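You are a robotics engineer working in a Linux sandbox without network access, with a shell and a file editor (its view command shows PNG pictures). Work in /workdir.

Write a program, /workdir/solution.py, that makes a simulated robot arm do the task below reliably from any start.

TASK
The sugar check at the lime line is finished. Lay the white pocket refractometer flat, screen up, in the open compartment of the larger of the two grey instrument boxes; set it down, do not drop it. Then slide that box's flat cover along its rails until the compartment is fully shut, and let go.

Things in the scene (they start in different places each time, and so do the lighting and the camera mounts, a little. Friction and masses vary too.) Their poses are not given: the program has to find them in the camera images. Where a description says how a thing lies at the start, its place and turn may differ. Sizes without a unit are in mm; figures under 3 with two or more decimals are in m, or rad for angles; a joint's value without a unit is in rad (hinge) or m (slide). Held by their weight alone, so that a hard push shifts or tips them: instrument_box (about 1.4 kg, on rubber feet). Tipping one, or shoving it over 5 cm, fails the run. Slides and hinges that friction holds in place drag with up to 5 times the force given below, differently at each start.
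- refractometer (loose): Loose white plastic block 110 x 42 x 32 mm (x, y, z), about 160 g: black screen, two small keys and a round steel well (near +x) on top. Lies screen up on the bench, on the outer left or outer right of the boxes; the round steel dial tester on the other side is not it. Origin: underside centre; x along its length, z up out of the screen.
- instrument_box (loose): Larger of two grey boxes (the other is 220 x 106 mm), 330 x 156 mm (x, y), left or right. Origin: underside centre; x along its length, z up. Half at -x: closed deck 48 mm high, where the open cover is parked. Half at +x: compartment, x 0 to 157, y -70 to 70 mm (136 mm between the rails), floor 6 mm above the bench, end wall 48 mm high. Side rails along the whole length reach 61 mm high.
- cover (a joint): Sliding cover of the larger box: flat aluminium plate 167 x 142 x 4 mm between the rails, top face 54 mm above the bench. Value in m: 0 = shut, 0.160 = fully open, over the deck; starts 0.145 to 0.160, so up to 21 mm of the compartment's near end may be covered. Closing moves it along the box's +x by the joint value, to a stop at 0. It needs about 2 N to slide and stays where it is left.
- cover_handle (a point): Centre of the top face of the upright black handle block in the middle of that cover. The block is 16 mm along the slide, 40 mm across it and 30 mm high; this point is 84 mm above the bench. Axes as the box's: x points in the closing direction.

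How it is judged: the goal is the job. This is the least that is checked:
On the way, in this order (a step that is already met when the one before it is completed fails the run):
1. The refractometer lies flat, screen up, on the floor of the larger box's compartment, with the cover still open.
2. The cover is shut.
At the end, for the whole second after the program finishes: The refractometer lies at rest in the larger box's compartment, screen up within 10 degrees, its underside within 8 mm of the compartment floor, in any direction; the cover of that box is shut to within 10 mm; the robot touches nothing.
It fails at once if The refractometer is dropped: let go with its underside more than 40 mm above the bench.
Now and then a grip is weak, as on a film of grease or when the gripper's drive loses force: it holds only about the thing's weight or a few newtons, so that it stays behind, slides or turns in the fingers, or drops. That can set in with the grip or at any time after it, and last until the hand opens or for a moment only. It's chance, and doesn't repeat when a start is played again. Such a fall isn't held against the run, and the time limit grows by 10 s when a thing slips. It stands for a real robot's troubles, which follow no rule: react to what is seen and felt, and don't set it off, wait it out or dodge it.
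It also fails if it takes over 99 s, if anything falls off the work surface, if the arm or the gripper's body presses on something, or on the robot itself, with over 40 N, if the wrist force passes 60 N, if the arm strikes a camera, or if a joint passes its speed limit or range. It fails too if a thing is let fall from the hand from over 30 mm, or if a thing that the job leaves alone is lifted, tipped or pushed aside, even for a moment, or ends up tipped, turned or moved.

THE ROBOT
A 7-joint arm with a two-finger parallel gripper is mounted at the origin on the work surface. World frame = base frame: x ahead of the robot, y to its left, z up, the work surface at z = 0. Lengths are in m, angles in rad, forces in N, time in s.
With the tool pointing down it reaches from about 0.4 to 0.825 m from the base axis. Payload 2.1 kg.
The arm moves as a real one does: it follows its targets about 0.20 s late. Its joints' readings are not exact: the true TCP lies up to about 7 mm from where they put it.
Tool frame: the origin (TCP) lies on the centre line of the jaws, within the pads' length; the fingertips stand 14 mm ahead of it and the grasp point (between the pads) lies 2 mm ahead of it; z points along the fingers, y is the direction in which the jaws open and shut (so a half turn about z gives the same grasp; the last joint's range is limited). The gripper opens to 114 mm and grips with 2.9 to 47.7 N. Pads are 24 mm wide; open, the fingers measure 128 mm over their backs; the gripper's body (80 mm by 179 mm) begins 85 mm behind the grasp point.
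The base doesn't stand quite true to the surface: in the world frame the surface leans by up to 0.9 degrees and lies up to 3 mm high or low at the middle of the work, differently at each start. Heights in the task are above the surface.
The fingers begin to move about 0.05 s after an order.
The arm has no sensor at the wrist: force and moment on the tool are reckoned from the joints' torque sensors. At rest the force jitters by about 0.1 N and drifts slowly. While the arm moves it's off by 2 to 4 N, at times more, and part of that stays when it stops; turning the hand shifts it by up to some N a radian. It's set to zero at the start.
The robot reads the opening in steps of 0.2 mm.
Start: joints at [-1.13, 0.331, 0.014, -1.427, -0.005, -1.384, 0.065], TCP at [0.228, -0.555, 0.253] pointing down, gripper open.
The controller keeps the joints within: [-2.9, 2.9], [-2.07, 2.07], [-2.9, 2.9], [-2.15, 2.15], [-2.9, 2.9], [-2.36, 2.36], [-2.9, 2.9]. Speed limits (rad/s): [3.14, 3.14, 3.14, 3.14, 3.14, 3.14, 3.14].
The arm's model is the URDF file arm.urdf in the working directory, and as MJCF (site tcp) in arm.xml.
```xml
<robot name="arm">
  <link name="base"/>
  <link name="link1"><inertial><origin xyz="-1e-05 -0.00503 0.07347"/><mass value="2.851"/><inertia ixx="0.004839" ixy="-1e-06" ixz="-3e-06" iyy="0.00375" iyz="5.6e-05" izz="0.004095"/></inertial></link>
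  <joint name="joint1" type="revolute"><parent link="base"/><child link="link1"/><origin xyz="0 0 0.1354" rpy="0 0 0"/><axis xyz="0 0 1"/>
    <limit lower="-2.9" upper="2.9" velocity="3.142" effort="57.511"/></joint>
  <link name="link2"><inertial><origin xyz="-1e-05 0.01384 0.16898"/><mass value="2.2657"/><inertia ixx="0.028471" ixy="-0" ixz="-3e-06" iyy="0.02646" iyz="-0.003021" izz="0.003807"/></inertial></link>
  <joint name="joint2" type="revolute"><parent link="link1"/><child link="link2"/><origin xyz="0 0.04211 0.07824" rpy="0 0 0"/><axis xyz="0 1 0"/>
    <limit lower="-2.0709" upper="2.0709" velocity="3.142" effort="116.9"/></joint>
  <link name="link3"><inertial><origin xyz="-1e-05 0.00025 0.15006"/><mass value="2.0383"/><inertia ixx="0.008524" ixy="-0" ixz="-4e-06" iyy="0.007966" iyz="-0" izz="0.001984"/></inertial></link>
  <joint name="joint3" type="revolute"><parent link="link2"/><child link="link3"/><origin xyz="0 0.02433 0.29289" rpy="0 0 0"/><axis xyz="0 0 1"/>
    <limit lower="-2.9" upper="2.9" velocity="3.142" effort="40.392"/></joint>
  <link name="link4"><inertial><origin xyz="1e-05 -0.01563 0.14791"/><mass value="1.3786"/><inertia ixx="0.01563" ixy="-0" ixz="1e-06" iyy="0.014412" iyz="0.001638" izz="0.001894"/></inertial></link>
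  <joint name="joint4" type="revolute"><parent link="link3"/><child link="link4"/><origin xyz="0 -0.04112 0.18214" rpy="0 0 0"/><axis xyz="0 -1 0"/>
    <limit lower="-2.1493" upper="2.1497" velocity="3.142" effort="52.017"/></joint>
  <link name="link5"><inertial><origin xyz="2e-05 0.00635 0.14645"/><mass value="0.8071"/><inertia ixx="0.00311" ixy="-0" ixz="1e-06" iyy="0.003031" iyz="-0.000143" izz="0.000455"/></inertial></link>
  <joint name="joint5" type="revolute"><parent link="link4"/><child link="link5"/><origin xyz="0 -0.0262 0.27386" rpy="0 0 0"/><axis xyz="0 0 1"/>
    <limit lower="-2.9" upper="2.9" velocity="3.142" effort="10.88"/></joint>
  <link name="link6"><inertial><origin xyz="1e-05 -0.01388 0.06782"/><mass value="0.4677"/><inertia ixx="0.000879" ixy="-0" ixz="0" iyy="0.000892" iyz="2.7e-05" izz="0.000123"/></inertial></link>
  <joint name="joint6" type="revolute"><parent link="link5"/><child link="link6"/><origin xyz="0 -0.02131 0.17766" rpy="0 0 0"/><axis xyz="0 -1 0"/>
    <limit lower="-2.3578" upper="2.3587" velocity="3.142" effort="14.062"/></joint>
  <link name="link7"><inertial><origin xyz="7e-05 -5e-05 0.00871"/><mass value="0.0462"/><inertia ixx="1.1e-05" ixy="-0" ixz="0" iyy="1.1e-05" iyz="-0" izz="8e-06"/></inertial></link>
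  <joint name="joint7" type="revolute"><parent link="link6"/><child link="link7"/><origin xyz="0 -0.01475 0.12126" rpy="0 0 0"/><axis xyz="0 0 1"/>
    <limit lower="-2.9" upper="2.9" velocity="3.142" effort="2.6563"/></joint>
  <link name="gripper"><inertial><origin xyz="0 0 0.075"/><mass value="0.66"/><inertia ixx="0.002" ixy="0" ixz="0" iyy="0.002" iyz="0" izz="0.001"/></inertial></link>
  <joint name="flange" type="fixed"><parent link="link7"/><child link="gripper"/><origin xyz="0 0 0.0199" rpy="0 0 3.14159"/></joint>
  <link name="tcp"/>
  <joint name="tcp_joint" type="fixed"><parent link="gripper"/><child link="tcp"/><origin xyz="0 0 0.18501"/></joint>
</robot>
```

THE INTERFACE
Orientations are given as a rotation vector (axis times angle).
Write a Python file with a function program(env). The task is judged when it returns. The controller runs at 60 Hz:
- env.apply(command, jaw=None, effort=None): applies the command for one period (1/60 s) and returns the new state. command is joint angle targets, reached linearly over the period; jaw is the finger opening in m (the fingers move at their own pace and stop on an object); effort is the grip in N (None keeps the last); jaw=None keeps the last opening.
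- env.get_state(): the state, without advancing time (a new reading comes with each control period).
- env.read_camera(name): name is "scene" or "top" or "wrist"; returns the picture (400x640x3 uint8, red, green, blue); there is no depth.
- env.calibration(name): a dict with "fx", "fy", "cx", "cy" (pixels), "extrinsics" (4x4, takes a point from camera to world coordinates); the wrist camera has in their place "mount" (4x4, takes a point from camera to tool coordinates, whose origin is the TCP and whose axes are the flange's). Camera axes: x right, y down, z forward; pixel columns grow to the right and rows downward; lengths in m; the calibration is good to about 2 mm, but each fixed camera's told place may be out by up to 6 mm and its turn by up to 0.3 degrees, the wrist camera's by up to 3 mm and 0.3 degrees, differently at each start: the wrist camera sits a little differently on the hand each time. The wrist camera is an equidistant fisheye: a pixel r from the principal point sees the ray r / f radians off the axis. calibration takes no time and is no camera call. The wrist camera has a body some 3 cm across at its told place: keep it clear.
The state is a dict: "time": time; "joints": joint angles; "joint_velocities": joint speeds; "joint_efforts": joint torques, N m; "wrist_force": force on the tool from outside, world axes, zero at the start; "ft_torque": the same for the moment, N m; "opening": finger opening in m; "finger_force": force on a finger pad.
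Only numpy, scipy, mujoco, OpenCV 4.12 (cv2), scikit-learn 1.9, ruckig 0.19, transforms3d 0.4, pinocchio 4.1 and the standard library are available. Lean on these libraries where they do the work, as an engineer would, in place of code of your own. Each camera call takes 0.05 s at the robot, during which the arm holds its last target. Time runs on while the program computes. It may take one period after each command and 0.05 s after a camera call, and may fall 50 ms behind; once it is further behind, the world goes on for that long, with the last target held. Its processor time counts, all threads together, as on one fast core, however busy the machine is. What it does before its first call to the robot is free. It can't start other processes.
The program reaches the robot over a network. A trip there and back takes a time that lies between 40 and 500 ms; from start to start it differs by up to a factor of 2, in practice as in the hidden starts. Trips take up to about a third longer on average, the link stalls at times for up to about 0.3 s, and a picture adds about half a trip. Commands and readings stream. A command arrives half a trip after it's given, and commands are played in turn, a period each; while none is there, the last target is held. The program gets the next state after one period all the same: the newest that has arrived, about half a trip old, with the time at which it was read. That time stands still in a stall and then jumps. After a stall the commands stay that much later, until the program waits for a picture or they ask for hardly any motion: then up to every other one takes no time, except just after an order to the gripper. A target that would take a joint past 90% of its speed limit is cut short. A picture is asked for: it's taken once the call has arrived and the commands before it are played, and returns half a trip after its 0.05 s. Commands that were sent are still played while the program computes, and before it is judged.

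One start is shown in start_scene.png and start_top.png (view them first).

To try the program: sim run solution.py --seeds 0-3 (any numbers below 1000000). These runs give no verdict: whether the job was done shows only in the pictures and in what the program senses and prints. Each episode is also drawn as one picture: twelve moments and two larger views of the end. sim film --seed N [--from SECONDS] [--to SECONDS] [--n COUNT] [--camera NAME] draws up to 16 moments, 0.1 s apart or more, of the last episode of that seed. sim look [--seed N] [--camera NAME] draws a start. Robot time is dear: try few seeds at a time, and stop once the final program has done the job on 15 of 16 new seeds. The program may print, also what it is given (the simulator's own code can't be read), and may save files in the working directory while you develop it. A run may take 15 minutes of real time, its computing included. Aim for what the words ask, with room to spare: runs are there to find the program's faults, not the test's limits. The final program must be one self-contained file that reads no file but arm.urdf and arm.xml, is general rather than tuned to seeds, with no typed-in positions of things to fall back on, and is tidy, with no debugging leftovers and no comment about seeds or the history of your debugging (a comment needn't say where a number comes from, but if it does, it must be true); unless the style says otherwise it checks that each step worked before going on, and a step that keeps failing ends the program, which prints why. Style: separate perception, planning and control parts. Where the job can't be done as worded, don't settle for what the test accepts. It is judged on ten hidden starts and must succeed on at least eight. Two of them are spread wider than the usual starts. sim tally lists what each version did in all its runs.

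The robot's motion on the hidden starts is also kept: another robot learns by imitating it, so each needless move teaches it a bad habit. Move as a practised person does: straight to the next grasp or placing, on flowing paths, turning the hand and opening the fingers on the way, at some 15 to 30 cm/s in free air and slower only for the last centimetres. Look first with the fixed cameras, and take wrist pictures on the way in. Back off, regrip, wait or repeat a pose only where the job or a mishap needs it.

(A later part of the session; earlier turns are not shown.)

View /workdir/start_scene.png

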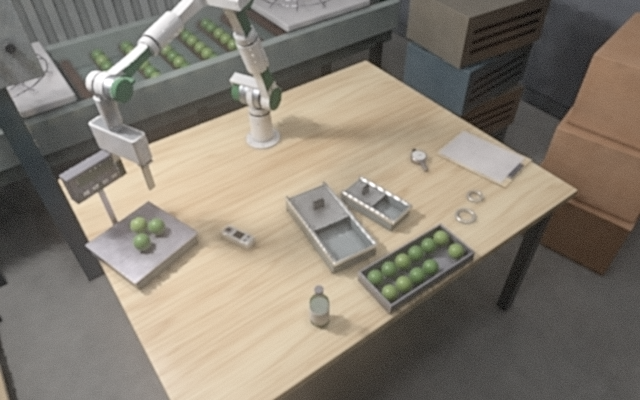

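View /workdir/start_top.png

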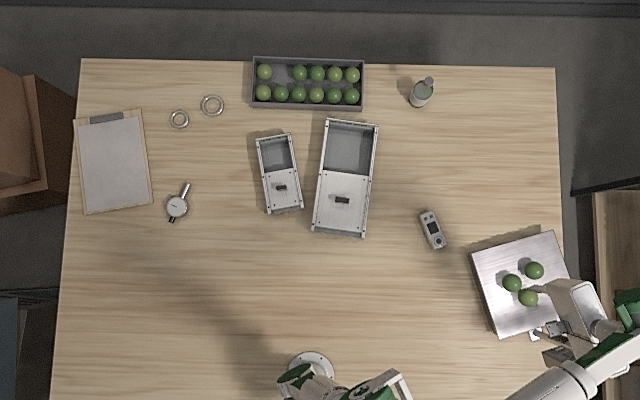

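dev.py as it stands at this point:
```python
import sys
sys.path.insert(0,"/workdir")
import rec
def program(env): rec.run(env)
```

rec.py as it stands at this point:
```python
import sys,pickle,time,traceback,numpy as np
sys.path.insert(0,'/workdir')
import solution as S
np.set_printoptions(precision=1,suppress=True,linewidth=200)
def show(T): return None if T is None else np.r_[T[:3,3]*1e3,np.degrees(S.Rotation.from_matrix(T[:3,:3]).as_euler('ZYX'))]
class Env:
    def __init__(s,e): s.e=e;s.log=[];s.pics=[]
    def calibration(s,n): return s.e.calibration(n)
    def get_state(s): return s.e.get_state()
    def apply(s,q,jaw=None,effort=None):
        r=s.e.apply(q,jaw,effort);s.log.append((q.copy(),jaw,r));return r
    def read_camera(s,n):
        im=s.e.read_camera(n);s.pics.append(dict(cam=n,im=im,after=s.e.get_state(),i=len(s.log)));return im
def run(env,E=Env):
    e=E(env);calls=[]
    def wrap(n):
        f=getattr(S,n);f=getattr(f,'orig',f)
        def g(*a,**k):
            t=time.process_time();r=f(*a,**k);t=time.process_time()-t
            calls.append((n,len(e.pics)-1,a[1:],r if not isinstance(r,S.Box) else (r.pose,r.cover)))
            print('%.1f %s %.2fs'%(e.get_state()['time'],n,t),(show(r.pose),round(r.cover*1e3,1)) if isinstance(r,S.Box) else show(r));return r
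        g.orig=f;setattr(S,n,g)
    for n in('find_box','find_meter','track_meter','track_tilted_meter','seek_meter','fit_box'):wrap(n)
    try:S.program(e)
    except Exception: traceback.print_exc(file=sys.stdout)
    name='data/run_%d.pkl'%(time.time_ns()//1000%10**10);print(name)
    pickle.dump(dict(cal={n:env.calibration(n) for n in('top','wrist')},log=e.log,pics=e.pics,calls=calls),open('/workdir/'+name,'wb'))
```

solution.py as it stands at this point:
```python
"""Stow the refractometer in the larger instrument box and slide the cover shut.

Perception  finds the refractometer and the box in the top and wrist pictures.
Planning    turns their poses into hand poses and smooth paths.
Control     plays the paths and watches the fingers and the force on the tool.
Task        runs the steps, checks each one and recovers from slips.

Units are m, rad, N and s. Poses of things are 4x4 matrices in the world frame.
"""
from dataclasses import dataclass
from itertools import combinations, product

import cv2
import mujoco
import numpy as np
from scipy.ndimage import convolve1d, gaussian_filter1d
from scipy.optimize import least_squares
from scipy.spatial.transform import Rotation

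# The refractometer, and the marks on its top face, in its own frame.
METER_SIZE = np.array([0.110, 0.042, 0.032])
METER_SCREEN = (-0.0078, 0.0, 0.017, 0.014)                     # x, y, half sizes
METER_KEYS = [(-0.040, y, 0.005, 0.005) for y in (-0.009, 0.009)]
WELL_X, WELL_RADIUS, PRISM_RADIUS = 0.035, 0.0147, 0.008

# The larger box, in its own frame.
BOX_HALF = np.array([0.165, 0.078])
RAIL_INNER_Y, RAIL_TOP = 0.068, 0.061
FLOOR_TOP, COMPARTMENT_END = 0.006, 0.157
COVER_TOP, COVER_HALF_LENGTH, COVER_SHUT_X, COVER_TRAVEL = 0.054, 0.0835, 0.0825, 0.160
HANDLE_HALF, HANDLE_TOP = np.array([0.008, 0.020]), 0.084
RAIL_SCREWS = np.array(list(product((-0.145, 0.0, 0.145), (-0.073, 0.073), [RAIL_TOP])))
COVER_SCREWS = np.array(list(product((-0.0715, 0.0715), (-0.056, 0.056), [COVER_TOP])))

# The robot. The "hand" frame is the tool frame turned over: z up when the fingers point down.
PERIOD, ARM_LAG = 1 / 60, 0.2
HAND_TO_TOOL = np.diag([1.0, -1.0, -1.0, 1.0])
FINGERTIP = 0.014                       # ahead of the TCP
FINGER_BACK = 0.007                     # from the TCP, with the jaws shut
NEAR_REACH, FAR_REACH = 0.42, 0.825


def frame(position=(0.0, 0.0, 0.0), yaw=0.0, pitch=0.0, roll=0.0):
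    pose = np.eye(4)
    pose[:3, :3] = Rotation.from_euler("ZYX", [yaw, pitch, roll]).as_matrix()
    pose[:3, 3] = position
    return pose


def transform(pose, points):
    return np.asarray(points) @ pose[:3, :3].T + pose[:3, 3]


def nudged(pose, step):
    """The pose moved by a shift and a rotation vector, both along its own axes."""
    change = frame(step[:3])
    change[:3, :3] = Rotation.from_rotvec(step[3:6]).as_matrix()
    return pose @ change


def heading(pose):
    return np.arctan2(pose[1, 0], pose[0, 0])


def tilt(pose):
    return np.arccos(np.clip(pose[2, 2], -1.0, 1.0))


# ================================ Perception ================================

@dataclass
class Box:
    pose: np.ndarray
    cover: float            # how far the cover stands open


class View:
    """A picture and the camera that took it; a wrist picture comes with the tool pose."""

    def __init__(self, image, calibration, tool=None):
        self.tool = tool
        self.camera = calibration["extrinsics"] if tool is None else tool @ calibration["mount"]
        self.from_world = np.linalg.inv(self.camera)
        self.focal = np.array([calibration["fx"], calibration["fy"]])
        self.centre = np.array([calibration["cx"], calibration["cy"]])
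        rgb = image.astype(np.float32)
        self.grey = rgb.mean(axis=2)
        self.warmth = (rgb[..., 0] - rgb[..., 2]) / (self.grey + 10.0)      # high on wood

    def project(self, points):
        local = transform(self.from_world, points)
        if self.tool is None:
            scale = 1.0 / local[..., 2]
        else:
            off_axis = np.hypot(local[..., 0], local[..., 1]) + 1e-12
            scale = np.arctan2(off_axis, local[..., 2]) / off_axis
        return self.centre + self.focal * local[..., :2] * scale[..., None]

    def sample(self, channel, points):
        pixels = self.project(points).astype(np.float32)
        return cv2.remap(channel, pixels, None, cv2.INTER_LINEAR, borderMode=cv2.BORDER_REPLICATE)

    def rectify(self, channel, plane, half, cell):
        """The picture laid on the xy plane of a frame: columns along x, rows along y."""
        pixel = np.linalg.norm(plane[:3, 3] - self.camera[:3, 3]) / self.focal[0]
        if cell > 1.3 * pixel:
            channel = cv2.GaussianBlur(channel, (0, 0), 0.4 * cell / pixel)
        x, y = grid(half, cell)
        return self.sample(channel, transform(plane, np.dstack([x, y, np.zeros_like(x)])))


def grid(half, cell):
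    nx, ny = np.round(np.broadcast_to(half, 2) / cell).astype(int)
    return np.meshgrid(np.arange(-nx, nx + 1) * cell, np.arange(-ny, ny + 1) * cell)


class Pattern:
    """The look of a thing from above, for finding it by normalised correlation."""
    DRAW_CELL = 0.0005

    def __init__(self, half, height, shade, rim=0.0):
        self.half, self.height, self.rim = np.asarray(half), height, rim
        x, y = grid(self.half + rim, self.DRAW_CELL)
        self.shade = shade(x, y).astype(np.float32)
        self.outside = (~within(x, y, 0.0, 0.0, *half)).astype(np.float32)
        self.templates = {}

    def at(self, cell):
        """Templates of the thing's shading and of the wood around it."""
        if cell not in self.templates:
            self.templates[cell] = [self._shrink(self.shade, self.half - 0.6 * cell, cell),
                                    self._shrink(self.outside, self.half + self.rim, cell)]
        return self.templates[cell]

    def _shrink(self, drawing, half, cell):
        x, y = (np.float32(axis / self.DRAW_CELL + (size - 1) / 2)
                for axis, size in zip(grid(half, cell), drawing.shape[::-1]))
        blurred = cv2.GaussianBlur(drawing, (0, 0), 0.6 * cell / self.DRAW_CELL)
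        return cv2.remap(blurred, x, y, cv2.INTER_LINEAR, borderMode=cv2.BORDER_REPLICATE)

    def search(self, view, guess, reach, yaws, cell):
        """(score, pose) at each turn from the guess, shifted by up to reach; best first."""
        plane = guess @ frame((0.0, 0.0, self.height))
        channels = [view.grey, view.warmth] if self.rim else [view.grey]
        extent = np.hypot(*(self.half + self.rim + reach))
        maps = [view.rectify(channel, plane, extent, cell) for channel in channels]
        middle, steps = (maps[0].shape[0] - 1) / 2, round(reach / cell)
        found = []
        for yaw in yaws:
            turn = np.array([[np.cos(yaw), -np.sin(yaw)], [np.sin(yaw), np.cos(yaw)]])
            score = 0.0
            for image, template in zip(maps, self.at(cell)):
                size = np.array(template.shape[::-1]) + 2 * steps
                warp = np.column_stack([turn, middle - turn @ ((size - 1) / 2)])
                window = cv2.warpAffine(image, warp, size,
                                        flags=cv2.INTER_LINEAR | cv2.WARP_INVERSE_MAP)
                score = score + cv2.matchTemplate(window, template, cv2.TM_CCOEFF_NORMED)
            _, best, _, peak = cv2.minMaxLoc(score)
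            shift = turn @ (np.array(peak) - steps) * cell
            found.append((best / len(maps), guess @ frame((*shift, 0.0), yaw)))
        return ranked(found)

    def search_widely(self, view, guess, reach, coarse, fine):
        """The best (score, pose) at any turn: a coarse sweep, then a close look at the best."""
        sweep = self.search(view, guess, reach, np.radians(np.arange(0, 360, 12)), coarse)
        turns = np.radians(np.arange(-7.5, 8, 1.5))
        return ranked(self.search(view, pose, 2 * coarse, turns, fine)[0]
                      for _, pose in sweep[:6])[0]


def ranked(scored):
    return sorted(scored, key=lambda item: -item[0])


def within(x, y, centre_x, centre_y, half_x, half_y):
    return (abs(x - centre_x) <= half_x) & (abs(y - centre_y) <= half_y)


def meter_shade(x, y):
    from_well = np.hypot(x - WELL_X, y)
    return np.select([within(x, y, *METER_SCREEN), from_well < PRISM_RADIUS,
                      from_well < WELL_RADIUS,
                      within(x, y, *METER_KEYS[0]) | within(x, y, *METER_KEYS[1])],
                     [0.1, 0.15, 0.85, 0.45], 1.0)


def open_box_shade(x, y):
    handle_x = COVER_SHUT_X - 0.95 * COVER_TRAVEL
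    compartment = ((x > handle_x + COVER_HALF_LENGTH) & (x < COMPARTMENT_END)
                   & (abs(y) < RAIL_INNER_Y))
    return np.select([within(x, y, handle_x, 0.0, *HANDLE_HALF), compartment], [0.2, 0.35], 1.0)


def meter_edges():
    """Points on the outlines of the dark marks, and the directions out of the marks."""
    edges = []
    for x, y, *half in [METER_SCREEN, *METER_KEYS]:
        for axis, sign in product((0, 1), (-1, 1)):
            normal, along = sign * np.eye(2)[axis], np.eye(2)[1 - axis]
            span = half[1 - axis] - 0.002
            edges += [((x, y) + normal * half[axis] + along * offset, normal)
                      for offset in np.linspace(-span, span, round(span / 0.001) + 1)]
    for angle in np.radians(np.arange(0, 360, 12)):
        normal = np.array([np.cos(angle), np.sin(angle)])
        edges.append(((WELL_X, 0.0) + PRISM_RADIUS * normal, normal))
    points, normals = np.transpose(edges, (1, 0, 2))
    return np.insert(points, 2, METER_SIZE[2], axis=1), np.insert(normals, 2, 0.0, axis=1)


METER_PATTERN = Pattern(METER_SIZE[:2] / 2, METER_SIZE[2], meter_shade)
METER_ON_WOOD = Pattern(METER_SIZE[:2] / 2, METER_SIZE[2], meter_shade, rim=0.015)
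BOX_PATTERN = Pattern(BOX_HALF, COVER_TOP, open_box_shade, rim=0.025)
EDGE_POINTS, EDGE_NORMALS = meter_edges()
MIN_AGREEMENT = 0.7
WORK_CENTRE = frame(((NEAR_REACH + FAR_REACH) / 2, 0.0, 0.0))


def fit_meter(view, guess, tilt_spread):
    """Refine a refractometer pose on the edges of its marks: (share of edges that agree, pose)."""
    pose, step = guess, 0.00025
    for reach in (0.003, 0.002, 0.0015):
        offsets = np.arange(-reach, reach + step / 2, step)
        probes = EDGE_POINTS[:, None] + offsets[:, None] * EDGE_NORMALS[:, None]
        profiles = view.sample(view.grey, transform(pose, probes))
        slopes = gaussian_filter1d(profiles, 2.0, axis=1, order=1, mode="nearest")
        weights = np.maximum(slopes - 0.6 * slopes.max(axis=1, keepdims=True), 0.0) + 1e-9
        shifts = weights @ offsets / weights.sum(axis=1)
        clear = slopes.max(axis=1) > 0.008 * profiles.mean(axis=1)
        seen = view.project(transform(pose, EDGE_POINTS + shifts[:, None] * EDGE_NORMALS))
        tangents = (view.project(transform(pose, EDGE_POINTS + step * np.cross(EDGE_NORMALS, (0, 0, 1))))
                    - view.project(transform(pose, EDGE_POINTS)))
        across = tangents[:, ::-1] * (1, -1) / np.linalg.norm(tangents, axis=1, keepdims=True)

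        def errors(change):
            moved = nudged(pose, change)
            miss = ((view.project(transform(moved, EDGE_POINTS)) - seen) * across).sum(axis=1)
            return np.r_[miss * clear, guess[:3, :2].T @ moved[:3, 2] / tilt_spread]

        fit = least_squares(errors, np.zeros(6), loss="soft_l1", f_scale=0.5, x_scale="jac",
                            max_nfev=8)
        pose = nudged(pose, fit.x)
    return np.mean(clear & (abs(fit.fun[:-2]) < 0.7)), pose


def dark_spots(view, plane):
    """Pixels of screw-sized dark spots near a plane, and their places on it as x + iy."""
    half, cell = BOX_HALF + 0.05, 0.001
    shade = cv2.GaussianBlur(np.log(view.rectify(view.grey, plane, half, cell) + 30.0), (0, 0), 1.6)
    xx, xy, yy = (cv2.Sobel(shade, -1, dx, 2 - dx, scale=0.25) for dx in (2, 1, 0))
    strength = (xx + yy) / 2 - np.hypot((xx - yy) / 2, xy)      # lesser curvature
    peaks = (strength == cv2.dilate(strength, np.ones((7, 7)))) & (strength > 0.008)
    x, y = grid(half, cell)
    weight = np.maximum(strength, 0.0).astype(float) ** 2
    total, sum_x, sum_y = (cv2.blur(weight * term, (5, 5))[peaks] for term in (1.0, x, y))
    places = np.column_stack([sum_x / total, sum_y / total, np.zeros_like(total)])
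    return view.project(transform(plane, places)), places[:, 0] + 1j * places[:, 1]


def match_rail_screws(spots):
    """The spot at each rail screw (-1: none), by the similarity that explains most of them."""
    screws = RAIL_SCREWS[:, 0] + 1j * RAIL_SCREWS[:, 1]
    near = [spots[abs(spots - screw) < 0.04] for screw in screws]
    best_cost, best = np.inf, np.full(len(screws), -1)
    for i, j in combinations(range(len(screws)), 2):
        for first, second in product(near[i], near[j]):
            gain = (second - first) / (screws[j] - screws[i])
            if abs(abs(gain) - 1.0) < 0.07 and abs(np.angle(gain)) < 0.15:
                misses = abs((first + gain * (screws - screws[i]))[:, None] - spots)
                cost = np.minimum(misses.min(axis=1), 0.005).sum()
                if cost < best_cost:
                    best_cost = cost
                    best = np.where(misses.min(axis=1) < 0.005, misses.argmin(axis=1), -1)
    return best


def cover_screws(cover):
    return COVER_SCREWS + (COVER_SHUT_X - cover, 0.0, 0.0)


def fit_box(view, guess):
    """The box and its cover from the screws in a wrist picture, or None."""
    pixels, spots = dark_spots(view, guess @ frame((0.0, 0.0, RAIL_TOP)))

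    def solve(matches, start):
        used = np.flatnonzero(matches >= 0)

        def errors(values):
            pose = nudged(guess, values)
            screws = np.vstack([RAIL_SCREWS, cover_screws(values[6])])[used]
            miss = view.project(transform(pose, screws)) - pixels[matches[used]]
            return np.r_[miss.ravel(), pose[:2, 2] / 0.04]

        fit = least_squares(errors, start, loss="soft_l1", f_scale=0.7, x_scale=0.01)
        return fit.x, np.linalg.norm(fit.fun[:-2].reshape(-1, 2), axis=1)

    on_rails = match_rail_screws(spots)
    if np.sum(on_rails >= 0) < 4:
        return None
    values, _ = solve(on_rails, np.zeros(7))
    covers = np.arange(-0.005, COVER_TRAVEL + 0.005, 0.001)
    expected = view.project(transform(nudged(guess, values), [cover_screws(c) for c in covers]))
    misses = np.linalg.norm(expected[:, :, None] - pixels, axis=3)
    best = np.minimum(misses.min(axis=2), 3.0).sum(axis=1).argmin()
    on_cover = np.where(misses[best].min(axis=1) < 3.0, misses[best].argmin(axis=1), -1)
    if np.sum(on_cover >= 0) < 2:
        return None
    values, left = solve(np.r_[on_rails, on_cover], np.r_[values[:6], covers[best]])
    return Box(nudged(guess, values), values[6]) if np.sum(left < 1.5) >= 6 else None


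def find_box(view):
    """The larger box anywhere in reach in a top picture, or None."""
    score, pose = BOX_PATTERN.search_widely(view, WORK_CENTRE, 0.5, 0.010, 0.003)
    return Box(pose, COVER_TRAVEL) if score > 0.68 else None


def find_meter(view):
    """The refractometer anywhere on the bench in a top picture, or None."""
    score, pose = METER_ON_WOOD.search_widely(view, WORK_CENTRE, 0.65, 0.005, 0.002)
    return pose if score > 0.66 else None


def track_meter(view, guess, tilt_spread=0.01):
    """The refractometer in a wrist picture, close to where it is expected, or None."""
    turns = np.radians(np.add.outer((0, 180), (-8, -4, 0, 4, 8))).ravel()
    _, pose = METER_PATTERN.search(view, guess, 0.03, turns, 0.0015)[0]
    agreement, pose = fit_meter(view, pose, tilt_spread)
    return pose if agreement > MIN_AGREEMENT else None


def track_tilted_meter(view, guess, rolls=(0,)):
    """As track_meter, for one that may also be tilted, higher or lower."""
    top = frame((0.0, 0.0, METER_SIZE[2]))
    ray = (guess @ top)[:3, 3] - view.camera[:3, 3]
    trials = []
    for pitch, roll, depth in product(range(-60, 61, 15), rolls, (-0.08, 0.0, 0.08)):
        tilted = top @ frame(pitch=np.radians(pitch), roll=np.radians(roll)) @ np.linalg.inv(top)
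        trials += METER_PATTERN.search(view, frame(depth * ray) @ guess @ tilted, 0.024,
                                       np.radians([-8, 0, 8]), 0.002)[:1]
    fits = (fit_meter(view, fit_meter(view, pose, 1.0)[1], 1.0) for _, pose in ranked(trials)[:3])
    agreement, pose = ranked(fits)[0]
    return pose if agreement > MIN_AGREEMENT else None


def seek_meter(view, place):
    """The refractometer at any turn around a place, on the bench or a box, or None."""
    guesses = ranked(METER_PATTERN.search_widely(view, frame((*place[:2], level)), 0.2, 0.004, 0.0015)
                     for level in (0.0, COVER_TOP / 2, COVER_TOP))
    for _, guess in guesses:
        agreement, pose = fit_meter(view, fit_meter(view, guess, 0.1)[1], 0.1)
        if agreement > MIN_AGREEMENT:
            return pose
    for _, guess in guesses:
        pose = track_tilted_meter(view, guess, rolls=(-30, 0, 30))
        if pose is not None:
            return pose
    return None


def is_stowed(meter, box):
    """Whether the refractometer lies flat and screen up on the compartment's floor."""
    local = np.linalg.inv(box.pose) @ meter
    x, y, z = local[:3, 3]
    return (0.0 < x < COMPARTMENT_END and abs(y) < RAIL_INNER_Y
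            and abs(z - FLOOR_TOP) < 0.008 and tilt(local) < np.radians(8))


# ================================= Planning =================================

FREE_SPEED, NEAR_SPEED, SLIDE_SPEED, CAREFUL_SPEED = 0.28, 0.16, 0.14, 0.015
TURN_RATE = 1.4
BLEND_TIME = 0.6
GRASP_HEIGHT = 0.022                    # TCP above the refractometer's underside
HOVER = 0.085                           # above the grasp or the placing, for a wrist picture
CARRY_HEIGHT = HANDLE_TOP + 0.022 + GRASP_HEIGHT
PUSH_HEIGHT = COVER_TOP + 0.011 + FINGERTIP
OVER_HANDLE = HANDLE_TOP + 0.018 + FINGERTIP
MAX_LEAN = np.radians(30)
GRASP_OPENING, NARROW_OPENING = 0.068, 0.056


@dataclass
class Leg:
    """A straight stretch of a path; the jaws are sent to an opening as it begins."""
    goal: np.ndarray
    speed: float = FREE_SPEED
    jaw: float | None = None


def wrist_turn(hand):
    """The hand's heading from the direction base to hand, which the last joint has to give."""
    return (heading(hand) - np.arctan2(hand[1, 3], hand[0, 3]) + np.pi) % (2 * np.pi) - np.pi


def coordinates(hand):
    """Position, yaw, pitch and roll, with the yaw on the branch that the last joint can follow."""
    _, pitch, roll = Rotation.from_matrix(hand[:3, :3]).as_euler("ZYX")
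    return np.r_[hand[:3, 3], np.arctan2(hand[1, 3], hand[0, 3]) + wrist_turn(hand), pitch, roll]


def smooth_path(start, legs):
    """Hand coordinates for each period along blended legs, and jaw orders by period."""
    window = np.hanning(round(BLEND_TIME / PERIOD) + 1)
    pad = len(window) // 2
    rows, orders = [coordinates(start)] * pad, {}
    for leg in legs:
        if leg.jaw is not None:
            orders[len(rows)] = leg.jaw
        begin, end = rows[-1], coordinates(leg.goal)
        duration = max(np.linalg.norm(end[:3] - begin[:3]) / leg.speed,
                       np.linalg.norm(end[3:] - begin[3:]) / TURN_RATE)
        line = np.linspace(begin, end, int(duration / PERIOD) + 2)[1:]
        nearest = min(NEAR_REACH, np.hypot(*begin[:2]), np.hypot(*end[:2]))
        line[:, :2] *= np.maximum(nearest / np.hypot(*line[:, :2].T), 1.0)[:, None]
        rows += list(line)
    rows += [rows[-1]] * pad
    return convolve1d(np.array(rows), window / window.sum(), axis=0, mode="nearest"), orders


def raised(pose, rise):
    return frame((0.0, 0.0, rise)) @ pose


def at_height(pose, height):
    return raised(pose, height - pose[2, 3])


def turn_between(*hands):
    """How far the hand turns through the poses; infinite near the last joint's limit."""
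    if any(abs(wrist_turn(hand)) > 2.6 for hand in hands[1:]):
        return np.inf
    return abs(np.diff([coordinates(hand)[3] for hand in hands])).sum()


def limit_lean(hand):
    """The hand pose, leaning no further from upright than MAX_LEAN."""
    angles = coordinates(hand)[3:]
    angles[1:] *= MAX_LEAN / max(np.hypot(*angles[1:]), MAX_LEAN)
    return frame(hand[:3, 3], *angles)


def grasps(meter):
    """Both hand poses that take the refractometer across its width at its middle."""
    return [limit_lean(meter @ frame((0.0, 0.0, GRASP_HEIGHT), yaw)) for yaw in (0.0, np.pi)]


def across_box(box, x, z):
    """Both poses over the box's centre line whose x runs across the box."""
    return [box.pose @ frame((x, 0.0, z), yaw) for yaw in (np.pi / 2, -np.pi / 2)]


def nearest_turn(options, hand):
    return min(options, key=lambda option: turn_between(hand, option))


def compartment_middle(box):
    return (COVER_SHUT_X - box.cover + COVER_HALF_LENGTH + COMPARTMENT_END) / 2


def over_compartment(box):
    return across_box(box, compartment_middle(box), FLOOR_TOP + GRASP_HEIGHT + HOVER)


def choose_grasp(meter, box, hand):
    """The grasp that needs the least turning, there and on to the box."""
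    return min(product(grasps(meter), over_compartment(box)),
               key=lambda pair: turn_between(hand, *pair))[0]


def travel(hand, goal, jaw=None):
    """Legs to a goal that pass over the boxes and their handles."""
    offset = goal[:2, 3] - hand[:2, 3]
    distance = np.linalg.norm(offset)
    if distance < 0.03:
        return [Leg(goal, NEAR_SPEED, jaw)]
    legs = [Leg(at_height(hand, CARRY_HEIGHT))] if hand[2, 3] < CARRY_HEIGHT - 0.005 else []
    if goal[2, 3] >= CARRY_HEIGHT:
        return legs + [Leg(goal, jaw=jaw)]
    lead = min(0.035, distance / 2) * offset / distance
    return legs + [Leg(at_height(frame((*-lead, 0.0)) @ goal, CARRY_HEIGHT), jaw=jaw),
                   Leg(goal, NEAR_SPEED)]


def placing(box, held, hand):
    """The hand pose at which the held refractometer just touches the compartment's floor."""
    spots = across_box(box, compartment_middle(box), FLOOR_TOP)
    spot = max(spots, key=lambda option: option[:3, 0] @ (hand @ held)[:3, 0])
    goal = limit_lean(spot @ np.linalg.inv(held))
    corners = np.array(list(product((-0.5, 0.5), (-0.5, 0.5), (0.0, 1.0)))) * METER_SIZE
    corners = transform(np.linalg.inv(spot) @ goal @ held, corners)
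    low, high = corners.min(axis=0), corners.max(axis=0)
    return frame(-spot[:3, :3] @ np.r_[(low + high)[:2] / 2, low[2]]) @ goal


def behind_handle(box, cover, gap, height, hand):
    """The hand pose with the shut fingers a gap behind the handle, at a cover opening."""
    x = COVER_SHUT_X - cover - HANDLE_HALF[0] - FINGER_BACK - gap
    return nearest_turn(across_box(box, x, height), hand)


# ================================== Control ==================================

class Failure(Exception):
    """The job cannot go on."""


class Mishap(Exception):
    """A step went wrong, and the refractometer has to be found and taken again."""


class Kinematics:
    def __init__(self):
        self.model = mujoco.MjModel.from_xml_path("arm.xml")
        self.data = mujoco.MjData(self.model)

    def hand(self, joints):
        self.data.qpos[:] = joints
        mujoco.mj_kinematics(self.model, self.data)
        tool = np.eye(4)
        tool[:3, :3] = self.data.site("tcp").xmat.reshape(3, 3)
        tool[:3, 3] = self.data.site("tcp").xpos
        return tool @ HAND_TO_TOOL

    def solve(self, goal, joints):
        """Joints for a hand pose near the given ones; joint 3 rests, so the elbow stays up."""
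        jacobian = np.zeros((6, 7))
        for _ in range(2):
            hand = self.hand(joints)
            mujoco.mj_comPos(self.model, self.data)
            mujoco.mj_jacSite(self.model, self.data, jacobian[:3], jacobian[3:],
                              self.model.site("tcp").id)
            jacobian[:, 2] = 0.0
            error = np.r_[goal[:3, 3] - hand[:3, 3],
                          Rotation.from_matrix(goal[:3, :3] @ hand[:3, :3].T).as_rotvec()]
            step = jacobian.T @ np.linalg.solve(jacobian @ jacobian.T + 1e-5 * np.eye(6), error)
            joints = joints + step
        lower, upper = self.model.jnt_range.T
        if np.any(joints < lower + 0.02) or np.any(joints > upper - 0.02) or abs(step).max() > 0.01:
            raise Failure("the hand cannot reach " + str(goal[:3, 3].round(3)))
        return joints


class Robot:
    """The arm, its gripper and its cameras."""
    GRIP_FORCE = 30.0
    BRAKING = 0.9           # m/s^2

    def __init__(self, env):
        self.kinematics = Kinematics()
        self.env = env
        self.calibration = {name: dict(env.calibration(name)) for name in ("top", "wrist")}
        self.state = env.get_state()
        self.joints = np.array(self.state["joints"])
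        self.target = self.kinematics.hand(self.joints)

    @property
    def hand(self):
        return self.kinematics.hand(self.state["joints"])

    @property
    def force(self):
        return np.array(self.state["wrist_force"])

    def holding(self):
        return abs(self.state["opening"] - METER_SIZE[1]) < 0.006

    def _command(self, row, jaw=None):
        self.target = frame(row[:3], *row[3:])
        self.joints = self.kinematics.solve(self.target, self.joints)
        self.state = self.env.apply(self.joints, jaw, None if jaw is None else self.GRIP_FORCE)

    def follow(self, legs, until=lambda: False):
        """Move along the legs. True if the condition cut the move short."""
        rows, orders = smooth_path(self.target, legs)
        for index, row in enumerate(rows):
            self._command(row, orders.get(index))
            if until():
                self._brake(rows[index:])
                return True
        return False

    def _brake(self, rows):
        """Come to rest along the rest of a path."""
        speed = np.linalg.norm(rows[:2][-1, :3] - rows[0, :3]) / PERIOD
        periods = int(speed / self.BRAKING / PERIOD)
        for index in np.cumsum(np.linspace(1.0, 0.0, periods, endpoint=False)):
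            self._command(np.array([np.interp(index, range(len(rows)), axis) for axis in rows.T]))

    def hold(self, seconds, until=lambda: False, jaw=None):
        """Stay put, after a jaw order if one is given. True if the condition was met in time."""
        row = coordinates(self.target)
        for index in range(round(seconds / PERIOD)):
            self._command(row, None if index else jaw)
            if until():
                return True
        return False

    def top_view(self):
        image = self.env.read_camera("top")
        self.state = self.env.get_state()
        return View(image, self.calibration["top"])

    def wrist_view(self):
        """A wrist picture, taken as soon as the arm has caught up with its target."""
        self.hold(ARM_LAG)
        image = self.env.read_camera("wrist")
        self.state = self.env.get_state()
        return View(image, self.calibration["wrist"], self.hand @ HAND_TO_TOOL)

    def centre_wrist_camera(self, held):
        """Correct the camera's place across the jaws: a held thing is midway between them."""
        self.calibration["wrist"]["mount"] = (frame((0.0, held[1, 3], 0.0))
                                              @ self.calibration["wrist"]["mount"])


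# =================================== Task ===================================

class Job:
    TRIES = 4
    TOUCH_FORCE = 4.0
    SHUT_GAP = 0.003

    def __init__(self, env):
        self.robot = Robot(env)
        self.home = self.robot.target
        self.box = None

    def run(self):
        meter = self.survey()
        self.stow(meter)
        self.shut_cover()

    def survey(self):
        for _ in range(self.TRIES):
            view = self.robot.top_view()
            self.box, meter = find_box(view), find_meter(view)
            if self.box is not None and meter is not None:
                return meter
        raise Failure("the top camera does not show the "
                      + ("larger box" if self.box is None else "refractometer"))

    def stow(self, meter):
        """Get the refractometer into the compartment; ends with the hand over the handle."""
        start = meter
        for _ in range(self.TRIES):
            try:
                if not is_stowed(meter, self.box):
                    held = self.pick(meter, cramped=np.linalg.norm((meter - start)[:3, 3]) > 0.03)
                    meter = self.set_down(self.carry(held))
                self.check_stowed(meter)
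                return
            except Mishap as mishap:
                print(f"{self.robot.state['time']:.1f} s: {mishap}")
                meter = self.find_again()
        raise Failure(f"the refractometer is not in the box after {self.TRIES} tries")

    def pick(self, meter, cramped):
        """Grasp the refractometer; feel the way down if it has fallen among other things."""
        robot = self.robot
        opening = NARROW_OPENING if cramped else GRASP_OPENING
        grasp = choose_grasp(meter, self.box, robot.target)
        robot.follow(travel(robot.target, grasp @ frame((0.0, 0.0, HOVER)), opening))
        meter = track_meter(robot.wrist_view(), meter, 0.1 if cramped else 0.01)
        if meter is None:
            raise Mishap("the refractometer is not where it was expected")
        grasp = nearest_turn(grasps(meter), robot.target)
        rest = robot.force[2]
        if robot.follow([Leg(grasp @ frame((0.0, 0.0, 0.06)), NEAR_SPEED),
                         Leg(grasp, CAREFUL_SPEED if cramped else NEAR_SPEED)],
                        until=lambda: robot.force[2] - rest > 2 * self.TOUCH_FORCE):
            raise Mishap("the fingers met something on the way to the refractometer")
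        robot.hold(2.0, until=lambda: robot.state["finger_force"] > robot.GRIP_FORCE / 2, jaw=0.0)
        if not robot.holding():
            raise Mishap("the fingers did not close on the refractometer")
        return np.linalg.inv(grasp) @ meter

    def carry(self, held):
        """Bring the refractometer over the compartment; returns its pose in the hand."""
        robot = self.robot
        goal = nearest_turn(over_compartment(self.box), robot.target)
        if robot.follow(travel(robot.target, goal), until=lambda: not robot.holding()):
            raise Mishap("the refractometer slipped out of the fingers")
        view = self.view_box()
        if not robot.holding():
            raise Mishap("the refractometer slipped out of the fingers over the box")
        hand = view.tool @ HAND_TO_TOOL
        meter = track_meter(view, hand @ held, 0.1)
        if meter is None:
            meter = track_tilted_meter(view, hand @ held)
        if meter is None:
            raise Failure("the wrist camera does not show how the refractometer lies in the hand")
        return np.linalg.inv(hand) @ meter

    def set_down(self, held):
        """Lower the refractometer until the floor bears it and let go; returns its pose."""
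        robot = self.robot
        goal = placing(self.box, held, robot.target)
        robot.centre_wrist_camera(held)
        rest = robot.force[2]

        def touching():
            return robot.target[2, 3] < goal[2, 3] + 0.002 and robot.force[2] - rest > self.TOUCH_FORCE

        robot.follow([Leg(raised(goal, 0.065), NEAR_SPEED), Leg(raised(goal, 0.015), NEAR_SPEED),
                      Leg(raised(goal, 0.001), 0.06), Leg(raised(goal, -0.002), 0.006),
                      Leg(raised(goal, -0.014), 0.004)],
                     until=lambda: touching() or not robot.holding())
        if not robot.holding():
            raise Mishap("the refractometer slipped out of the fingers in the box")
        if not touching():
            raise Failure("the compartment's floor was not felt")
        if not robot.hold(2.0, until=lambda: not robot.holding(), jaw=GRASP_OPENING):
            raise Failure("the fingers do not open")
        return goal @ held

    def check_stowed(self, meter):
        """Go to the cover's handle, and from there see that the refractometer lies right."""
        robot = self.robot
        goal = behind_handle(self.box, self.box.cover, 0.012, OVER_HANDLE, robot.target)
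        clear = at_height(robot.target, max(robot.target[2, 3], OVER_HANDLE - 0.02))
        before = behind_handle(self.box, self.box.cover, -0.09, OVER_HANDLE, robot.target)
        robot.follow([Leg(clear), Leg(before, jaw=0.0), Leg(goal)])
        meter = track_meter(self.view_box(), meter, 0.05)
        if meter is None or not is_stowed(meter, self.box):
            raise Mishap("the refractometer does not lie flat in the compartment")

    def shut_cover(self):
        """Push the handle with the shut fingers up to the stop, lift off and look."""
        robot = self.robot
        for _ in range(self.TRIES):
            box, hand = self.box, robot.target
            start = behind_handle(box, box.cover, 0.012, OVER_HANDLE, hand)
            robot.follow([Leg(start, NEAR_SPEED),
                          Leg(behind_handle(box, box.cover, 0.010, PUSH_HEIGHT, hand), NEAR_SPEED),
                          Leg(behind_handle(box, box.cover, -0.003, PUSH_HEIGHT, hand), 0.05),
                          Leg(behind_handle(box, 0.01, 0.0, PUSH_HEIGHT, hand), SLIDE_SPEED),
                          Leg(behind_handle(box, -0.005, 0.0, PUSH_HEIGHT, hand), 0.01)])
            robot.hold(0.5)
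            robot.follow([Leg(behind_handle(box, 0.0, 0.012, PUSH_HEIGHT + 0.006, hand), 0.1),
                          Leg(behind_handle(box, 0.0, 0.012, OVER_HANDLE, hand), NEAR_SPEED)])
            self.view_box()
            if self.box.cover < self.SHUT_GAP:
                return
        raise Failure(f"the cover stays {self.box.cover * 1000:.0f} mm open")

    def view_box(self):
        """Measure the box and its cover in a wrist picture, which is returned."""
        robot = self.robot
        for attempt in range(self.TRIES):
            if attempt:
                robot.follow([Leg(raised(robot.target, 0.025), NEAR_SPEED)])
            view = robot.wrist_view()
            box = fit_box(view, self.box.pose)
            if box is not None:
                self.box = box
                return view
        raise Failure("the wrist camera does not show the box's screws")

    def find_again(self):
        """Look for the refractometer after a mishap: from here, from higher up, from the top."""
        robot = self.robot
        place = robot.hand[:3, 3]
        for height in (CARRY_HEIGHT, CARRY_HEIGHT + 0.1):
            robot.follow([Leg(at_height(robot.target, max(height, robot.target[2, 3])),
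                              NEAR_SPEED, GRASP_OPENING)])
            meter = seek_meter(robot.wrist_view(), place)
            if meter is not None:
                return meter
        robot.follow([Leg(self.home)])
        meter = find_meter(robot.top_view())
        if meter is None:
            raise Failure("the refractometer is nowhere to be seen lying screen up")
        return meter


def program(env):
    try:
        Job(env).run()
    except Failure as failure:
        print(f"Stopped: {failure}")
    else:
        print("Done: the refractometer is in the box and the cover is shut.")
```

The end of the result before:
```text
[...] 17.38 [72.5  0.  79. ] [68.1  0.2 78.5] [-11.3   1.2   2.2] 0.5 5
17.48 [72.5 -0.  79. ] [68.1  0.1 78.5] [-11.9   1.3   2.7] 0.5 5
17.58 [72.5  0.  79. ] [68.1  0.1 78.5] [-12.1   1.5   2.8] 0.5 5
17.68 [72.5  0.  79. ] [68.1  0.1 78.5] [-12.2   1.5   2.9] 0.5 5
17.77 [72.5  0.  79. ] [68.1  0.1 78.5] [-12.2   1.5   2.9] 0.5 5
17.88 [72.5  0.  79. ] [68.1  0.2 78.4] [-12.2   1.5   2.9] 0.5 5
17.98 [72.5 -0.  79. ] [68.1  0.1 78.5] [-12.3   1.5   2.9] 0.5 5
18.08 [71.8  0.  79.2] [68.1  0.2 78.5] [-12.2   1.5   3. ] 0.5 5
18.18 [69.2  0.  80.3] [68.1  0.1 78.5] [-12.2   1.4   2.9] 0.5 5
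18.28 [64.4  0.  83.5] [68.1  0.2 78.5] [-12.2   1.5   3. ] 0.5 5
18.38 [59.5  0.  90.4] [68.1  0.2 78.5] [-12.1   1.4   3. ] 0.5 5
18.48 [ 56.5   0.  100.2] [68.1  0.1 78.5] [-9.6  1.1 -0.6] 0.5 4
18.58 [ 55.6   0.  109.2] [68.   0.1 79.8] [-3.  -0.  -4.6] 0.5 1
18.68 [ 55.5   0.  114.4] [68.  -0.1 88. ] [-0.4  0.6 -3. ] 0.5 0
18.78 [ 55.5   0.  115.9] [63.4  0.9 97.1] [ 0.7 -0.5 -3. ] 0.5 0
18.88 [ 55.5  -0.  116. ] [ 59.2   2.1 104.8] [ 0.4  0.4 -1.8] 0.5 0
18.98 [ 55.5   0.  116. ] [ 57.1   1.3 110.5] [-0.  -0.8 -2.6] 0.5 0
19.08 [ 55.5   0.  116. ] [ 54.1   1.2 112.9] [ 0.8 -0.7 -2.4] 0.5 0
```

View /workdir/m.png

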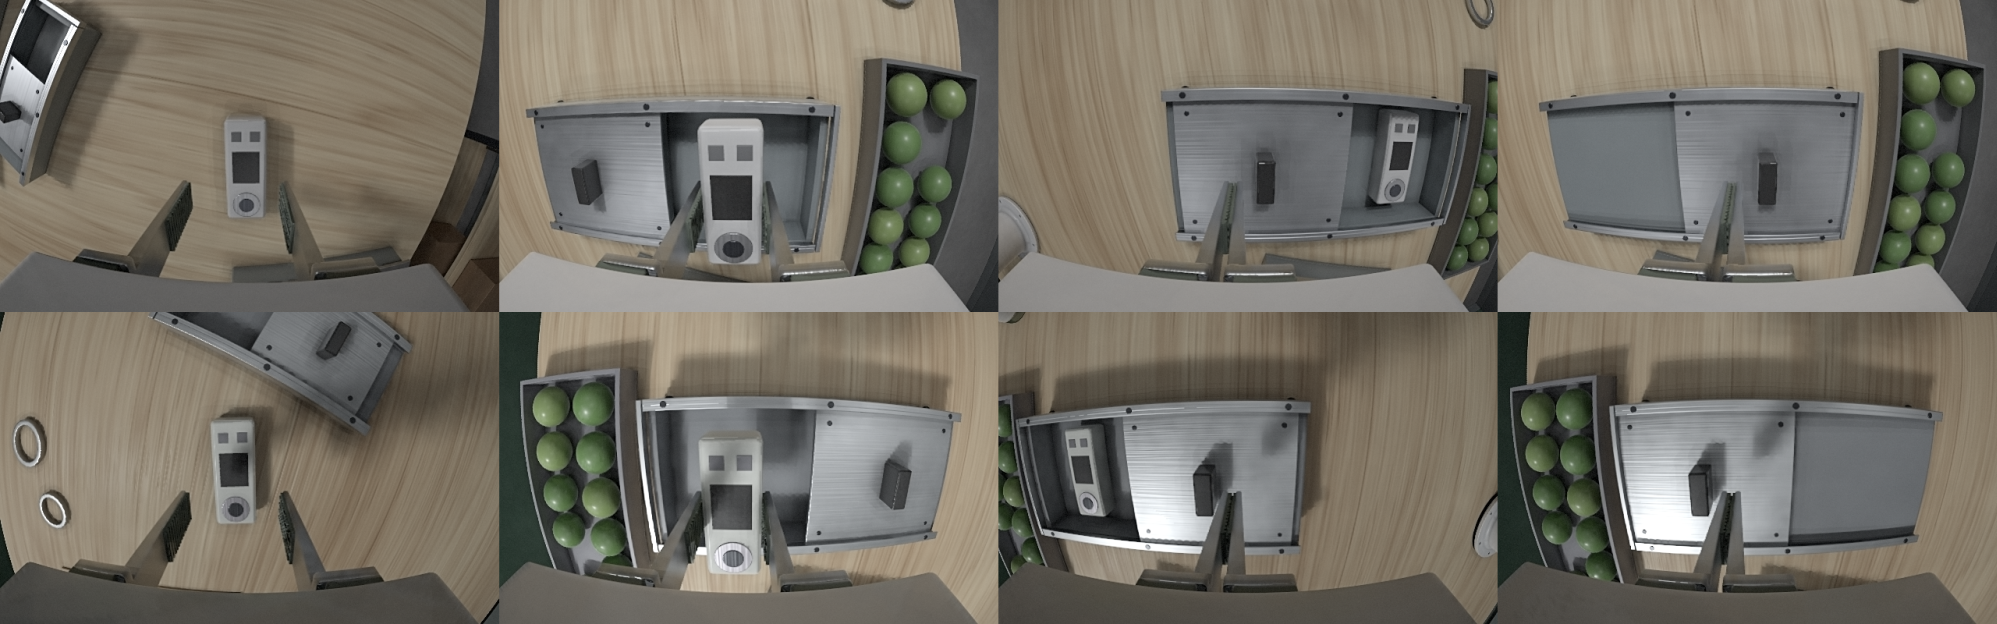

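```bash
cd /workdir; python3 - <<'E'
s=open('solution.py').read()
a=s.index("    def shut_cover(self):");b=s.index("    def view_box(self):")
s=s[:a]+'''    def shut_cover(self):
        for _ in range(self.TRIES):
            self.push_cover()
            self.view_box()
            if self.box.cover < self.SHUT_GAP:
                return
        raise Failure(f"the cover stays {self.box.cover * 1000:.0f} mm open")

    def push_cover(self):
        """Push the handle with the shut fingers up to the cover's stop, and lift off."""
        robot, box = self.robot, self.box
        hand, rest, forward = robot.target, robot.force, box.pose[:3, 0]

        def behind(cover, height=PUSH_HEIGHT):
            return behind_handle(box, cover, height, hand)

        shut = behind(0.0)[:3, 3]

        def arrived():
            """The arm yields to the drag, so go by where it is; its lag covers the last bit."""
            return ((robot.hand[:3, 3] - shut) @ forward > -0.0015
                    or (rest - robot.force) @ forward > self.JAM_FORCE)

        robot.follow([Leg(behind(box.cover + HANDLE_GAP, OVER_HANDLE), NEAR_SPEED),
                      Leg(behind(box.cover + HANDLE_GAP), NEAR_SPEED),
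                      Leg(behind(box.cover), 0.05), Leg(behind(min(box.cover, 0.01)), SLIDE_SPEED),
                      Leg(behind(0.0), 0.05), Leg(behind(-0.01), 0.006)], until=arrived)
        robot.follow([Leg(behind(HANDLE_GAP), 0.1), Leg(behind(HANDLE_GAP, OVER_HANDLE), NEAR_SPEED)])

'''+s[b:]
s=s.replace('''def behind_handle(box, cover, gap, height, hand):
    """The hand pose with the shut fingers a gap behind the handle, at a cover opening."""
    x = COVER_SHUT_X - cover - HANDLE_HALF[0] - FINGER_BACK - gap''','''def behind_handle(box, cover, height, hand):
    """The hand pose with the shut fingers just behind the handle of a cover open that far."""
    x = COVER_SHUT_X - cover - HANDLE_HALF[0] - FINGER_BACK''')
s=s.replace("self.box.cover, 0.012, OVER","self.box.cover + HANDLE_GAP, OVER").replace("self.box.cover, -0.09, OVER","self.box.cover - 0.09, OVER")
s=s.replace("MAX_LEAN =","HANDLE_GAP = 0.012                      # kept while the fingers pass the handle\nMAX_LEAN =",1)
s=s.replace("    SHUT_GAP = 0.003","    JAM_FORCE = 18.0\n    SHUT_GAP = 0.0025")
s=s.replace('''until=lambda: robot.state["finger_force"] > robot.GRIP_FORCE / 2, jaw=0.0)''','''until=lambda: robot.state["finger_force"] > 0.5 or robot.state["opening"] < 0.03, jaw=0.0)''')
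open('solution.py','w').write(s)
r=open('rec.py').read()
r=r.replace("    name='data/run","""    last=None
    for q,j,s in e.log:
        cur=(round(s['opening']*1e3/2)*2,round(s['finger_force']/3)*3)
        if cur!=last and 36<cur[0]<46 and cur[1]>0: print('[%.2f %.1f %.1f]'%(s['time'],s['opening']*1e3,s['finger_force']),end=' ')
        last=cur
    name='data/run""")
open('rec.py','w').write(r)
E
sim run dev.py --seeds 4-9
```

```text
seed 4: ran (17.51 s, 0.43 s of it while the program computed)
  peaks (forces smoothed over 0.04 s; joint_speed as a share of its limit): {'wrist_N': 9.41, 'joint_speed': 0.39}
  printed:
    0.3 find_box 0.14s (array([542.8,  57.8,   0. ,  -9. ,   0. ,   0. ]), 160.0)
    0.5 find_meter 0.15s [ 524.8 -425.1    0.    58.5    0.     0. ]
    2.9 track_meter 0.02s [ 527.3 -433.2    1.2   58.3   -0.2    0. ]
    8.0 fit_box 0.03s (array([551.1,  51. ,   1.1,  -9.1,   0.1,   0.3]), np.float64(159.9))
    8.0 track_meter 0.02s [623.3  44.8  92.3  81.1  -0.5   0.4]
    11.9 fit_box 0.03s (array([550. ,  51. ,   0.6,  -9. ,   0.4,   0. ]), np.float64(158.7))
    11.9 track_meter 0.02s [633.9  38.    4.9  80.9  -1.   -0.3]
    16.1 fit_box 0.02s (array([551. ,  50.7,   1.4,  -8.9,   0.4,   0.2]), np.float64(-0.3))
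    Done: the refractometer is in the box and the cover is shut.
    [4.66 41.8 29.5] [9.80 42.0 3.9] data/run_4556758097.pkl
seed 5: ran (21.17 s, 0.47 s of it while the program computed)
  peaks (forces smoothed over 0.04 s; joint_speed as a share of its limit): {'wrist_N': 11.41, 'joint_speed': 0.37}
  printed:
    0.4 find_box 0.15s (array([ 492.1, -204.1,    0. ,   -4.5,    0. ,    0. ]), 160.0)
    0.6 find_meter 0.15s [ 520.3  351.9    0.  -163.5    0.     0. ]
    5.3 track_meter 0.02s [ 524.4  347.8    3.5 -165.2   -0.2   -0. ]
    10.7 fit_box 0.04s (array([ 494.2, -203.6,   -2.9,   -4.7,   -0.2,    0.6]), np.float64(153.4))
    10.7 track_meter 0.02s [ 573.7 -209.1   91.8  -94.3   -0.4   -0.7]
    14.8 fit_box 0.03s (array([ 492.2, -205.8,   -3.4,   -5. ,   -0.1,    0.5]), np.float64(152.3))
    14.9 track_meter 0.02s [ 581.7 -211.8    1.4  -94.8   -0.1    1.4]
    19.7 fit_box 0.03s (array([ 493.2, -205.9,   -2.5,   -5.1,    0.1,    0.5]), np.float64(-0.2))
    Done: the refractometer is in the box and the cover is shut.
    [6.97 42.0 29.9] data/run_4561252887.pkl
seed 6: ran (18.74 s, 0.4 s of it while the program computed)
  peaks (forces smoothed over 0.04 s; joint_speed as a share of its limit): {'wrist_N': 8.23, 'joint_speed': 0.45}
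  printed:
    0.4 find_box 0.15s (array([508.3, 196.7,   0. ,  -3. ,   0. ,   0. ]), 160.0)
    0.6 find_meter 0.16s [ 625.8 -272.8    0.   172.5    0.     0. ]
    3.7 track_meter 0.02s [ 623.9 -278.1    4.2  171.9   -0.3   -0. ]
    8.8 fit_box 0.03s (array([506.1, 191.8,   6.3,  -3.1,   0.2,   0.7]), np.float64(149.2))
    8.8 track_meter 0.02s [589.  192.5  90.5  87.1  -1.2   0.1]
    13.1 fit_box 0.03s (array([505.3, 192.5,   5.9,  -3. ,   0.5,   0.5]), np.float64(147.7))
    13.1 track_meter 0.02s [595.7 188.1  10.1  86.6  -1.   -1.1]
    17.3 fit_box 0.03s (array([506.7, 192.3,   6.6,  -3. ,   0.5,   0.7]), np.float64(-0.3))
    Done: the refractometer is in the box and the cover is shut.
    [5.40 41.8 30.0] [10.85 42.0 3.4] data/run_4558245957.pkl
seed 7: ran (22.74 s, 2.44 s of it while the program computed)
  peaks (forces smoothed over 0.04 s; joint_speed as a share of its limit): {'wrist_N': 5.99, 'joint_speed': 0.29}
  printed:
    0.3 find_box 0.15s (array([559.2, -42.7,   0. ,  -6. ,   0. ,   0. ]), 160.0)
    0.5 find_meter 0.16s [426.1 316.2   0.  118.5   0.    0. ]
    4.9 track_meter 0.02s [433.3 315.    7.5 117.3  -0.3  -0.1]
    9.5 fit_box 0.04s (array([561. , -44.6,   4.2,  -5.9,  -0.6,   1.2]), np.float64(157.9))
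    9.5 track_meter 0.02s [641.6 -49.9  91.1  84.3  -1.   -0.8]
    13.6 fit_box 0.04s (array([556.6, -44. ,   2.3,  -6. ,  -0.3,   1.2]), np.float64(156.5))
    13.7 track_meter 0.02s None
    13.6 s: the refractometer does not lie flat in the compartment
    15.2 track_tilted_meter 0.30s None
    15.5 track_tilted_meter 0.29s None
    15.7 track_tilted_meter 0.27s None
    15.7 seek_meter 1.09s None
    17.9 track_tilted_meter 0.24s None
    18.1 track_tilted_meter 0.24s None
    18.4 track_tilted_meter 0.23s None
    18.4 seek_meter 0.92s None
    21.4 find_meter 0.13s None
    Stopped: the refractometer is nowhere to be seen lying screen up
    [6.44 42.0 29.9] [11.33 42.2 7.6] data/run_4562612353.pkl
seed 8: ran (19.98 s, 0.39 s of it while the program computed)
  peaks (forces smoothed over 0.04 s; joint_speed as a share of its limit): {'wrist_N': 8.52, 'joint_speed': 0.29}
  printed:
    0.3 find_box 0.15s (array([556.8, 206.4,   0. ,   6. ,   0. ,   0. ]), 160.0)
    0.5 find_meter 0.13s [406.5 476.9   0.   67.5   0.    0. ]
    5.5 track_meter 0.02s [409.7 476.5  -2.2  67.3   0.1   0. ]
    9.9 fit_box 0.03s (array([560.1, 203.6,   0.8,   5.5,  -0.2,  -0.2]), np.float64(154.9))
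    9.9 track_meter 0.02s [635.8 214.   92.3  96.    0.3   0.5]
    14.3 fit_box 0.04s (array([561.1, 203. ,   0.4,   5.4,  -0. ,  -0.2]), np.float64(153.8))
    14.4 track_meter 0.02s [649.5 212.2   3.4  94.4  -0.2  -0.5]
    18.6 fit_box 0.02s (array([562.2, 203.5,   1.1,   5.3,   0.2,  -0.2]), np.float64(-0.1))
    Done: the refractometer is in the box and the cover is shut.
    [7.06 41.8 30.0] [12.24 42.0 5.9] data/run_4581329122.pkl
seed 9: ran (17.07 s, 0.42 s of it while the program computed)
  peaks (forces smoothed over 0.04 s; joint_speed as a share of its limit): {'wrist_N': 6.37, 'joint_speed': 0.36}
  printed:
    0.3 find_box 0.13s (array([510.5, -64.4,   0. ,   6. ,   0. ,   0. ]), 160.0)
    0.5 find_meter 0.13s [ 512.9 -326.     0.    63.     0.     0. ]
    3.1 track_meter 0.02s [ 506.3 -334.8    0.5   62.1   -0.1    0. ]
    7.5 fit_box 0.03s (array([505. , -75.3,   1.5,   5.1,   0.5,  -0.3]), np.float64(156.4))
    7.5 track_meter 0.02s [589.9 -54.9  92.9  96.   -0.    0.4]
    11.6 fit_box 0.04s (array([505.9, -73.3,   0.6,   5.3,   0.5,  -0.1]), np.float64(155.3))
    11.6 track_meter 0.02s [590.4 -66.9   5.   94.5  -0.   -0.3]
    15.6 fit_box 0.03s (array([506.5, -74.7,   1.6,   5.3,   0.7,  -0.3]), np.float64(-0.3))
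    Done: the refractometer is in the box and the cover is shut.
    [4.77 41.8 30.1] [9.40 42.0 5.9] data/run_4579553198.pkl
seed 4 drawn, picture: /workdir/pics/film_11_4.png
seed 5 drawn, picture: /workdir/pics/film_11_5.png
seed 6 drawn, picture: /workdir/pics/film_11_6.png
seed 7 drawn, picture: /workdir/pics/film_11_7.png
seed 8 drawn, picture: /workdir/pics/film_11_8.png
seed 9 drawn, picture: /workdir/pics/film_11_9.png
6 run
```

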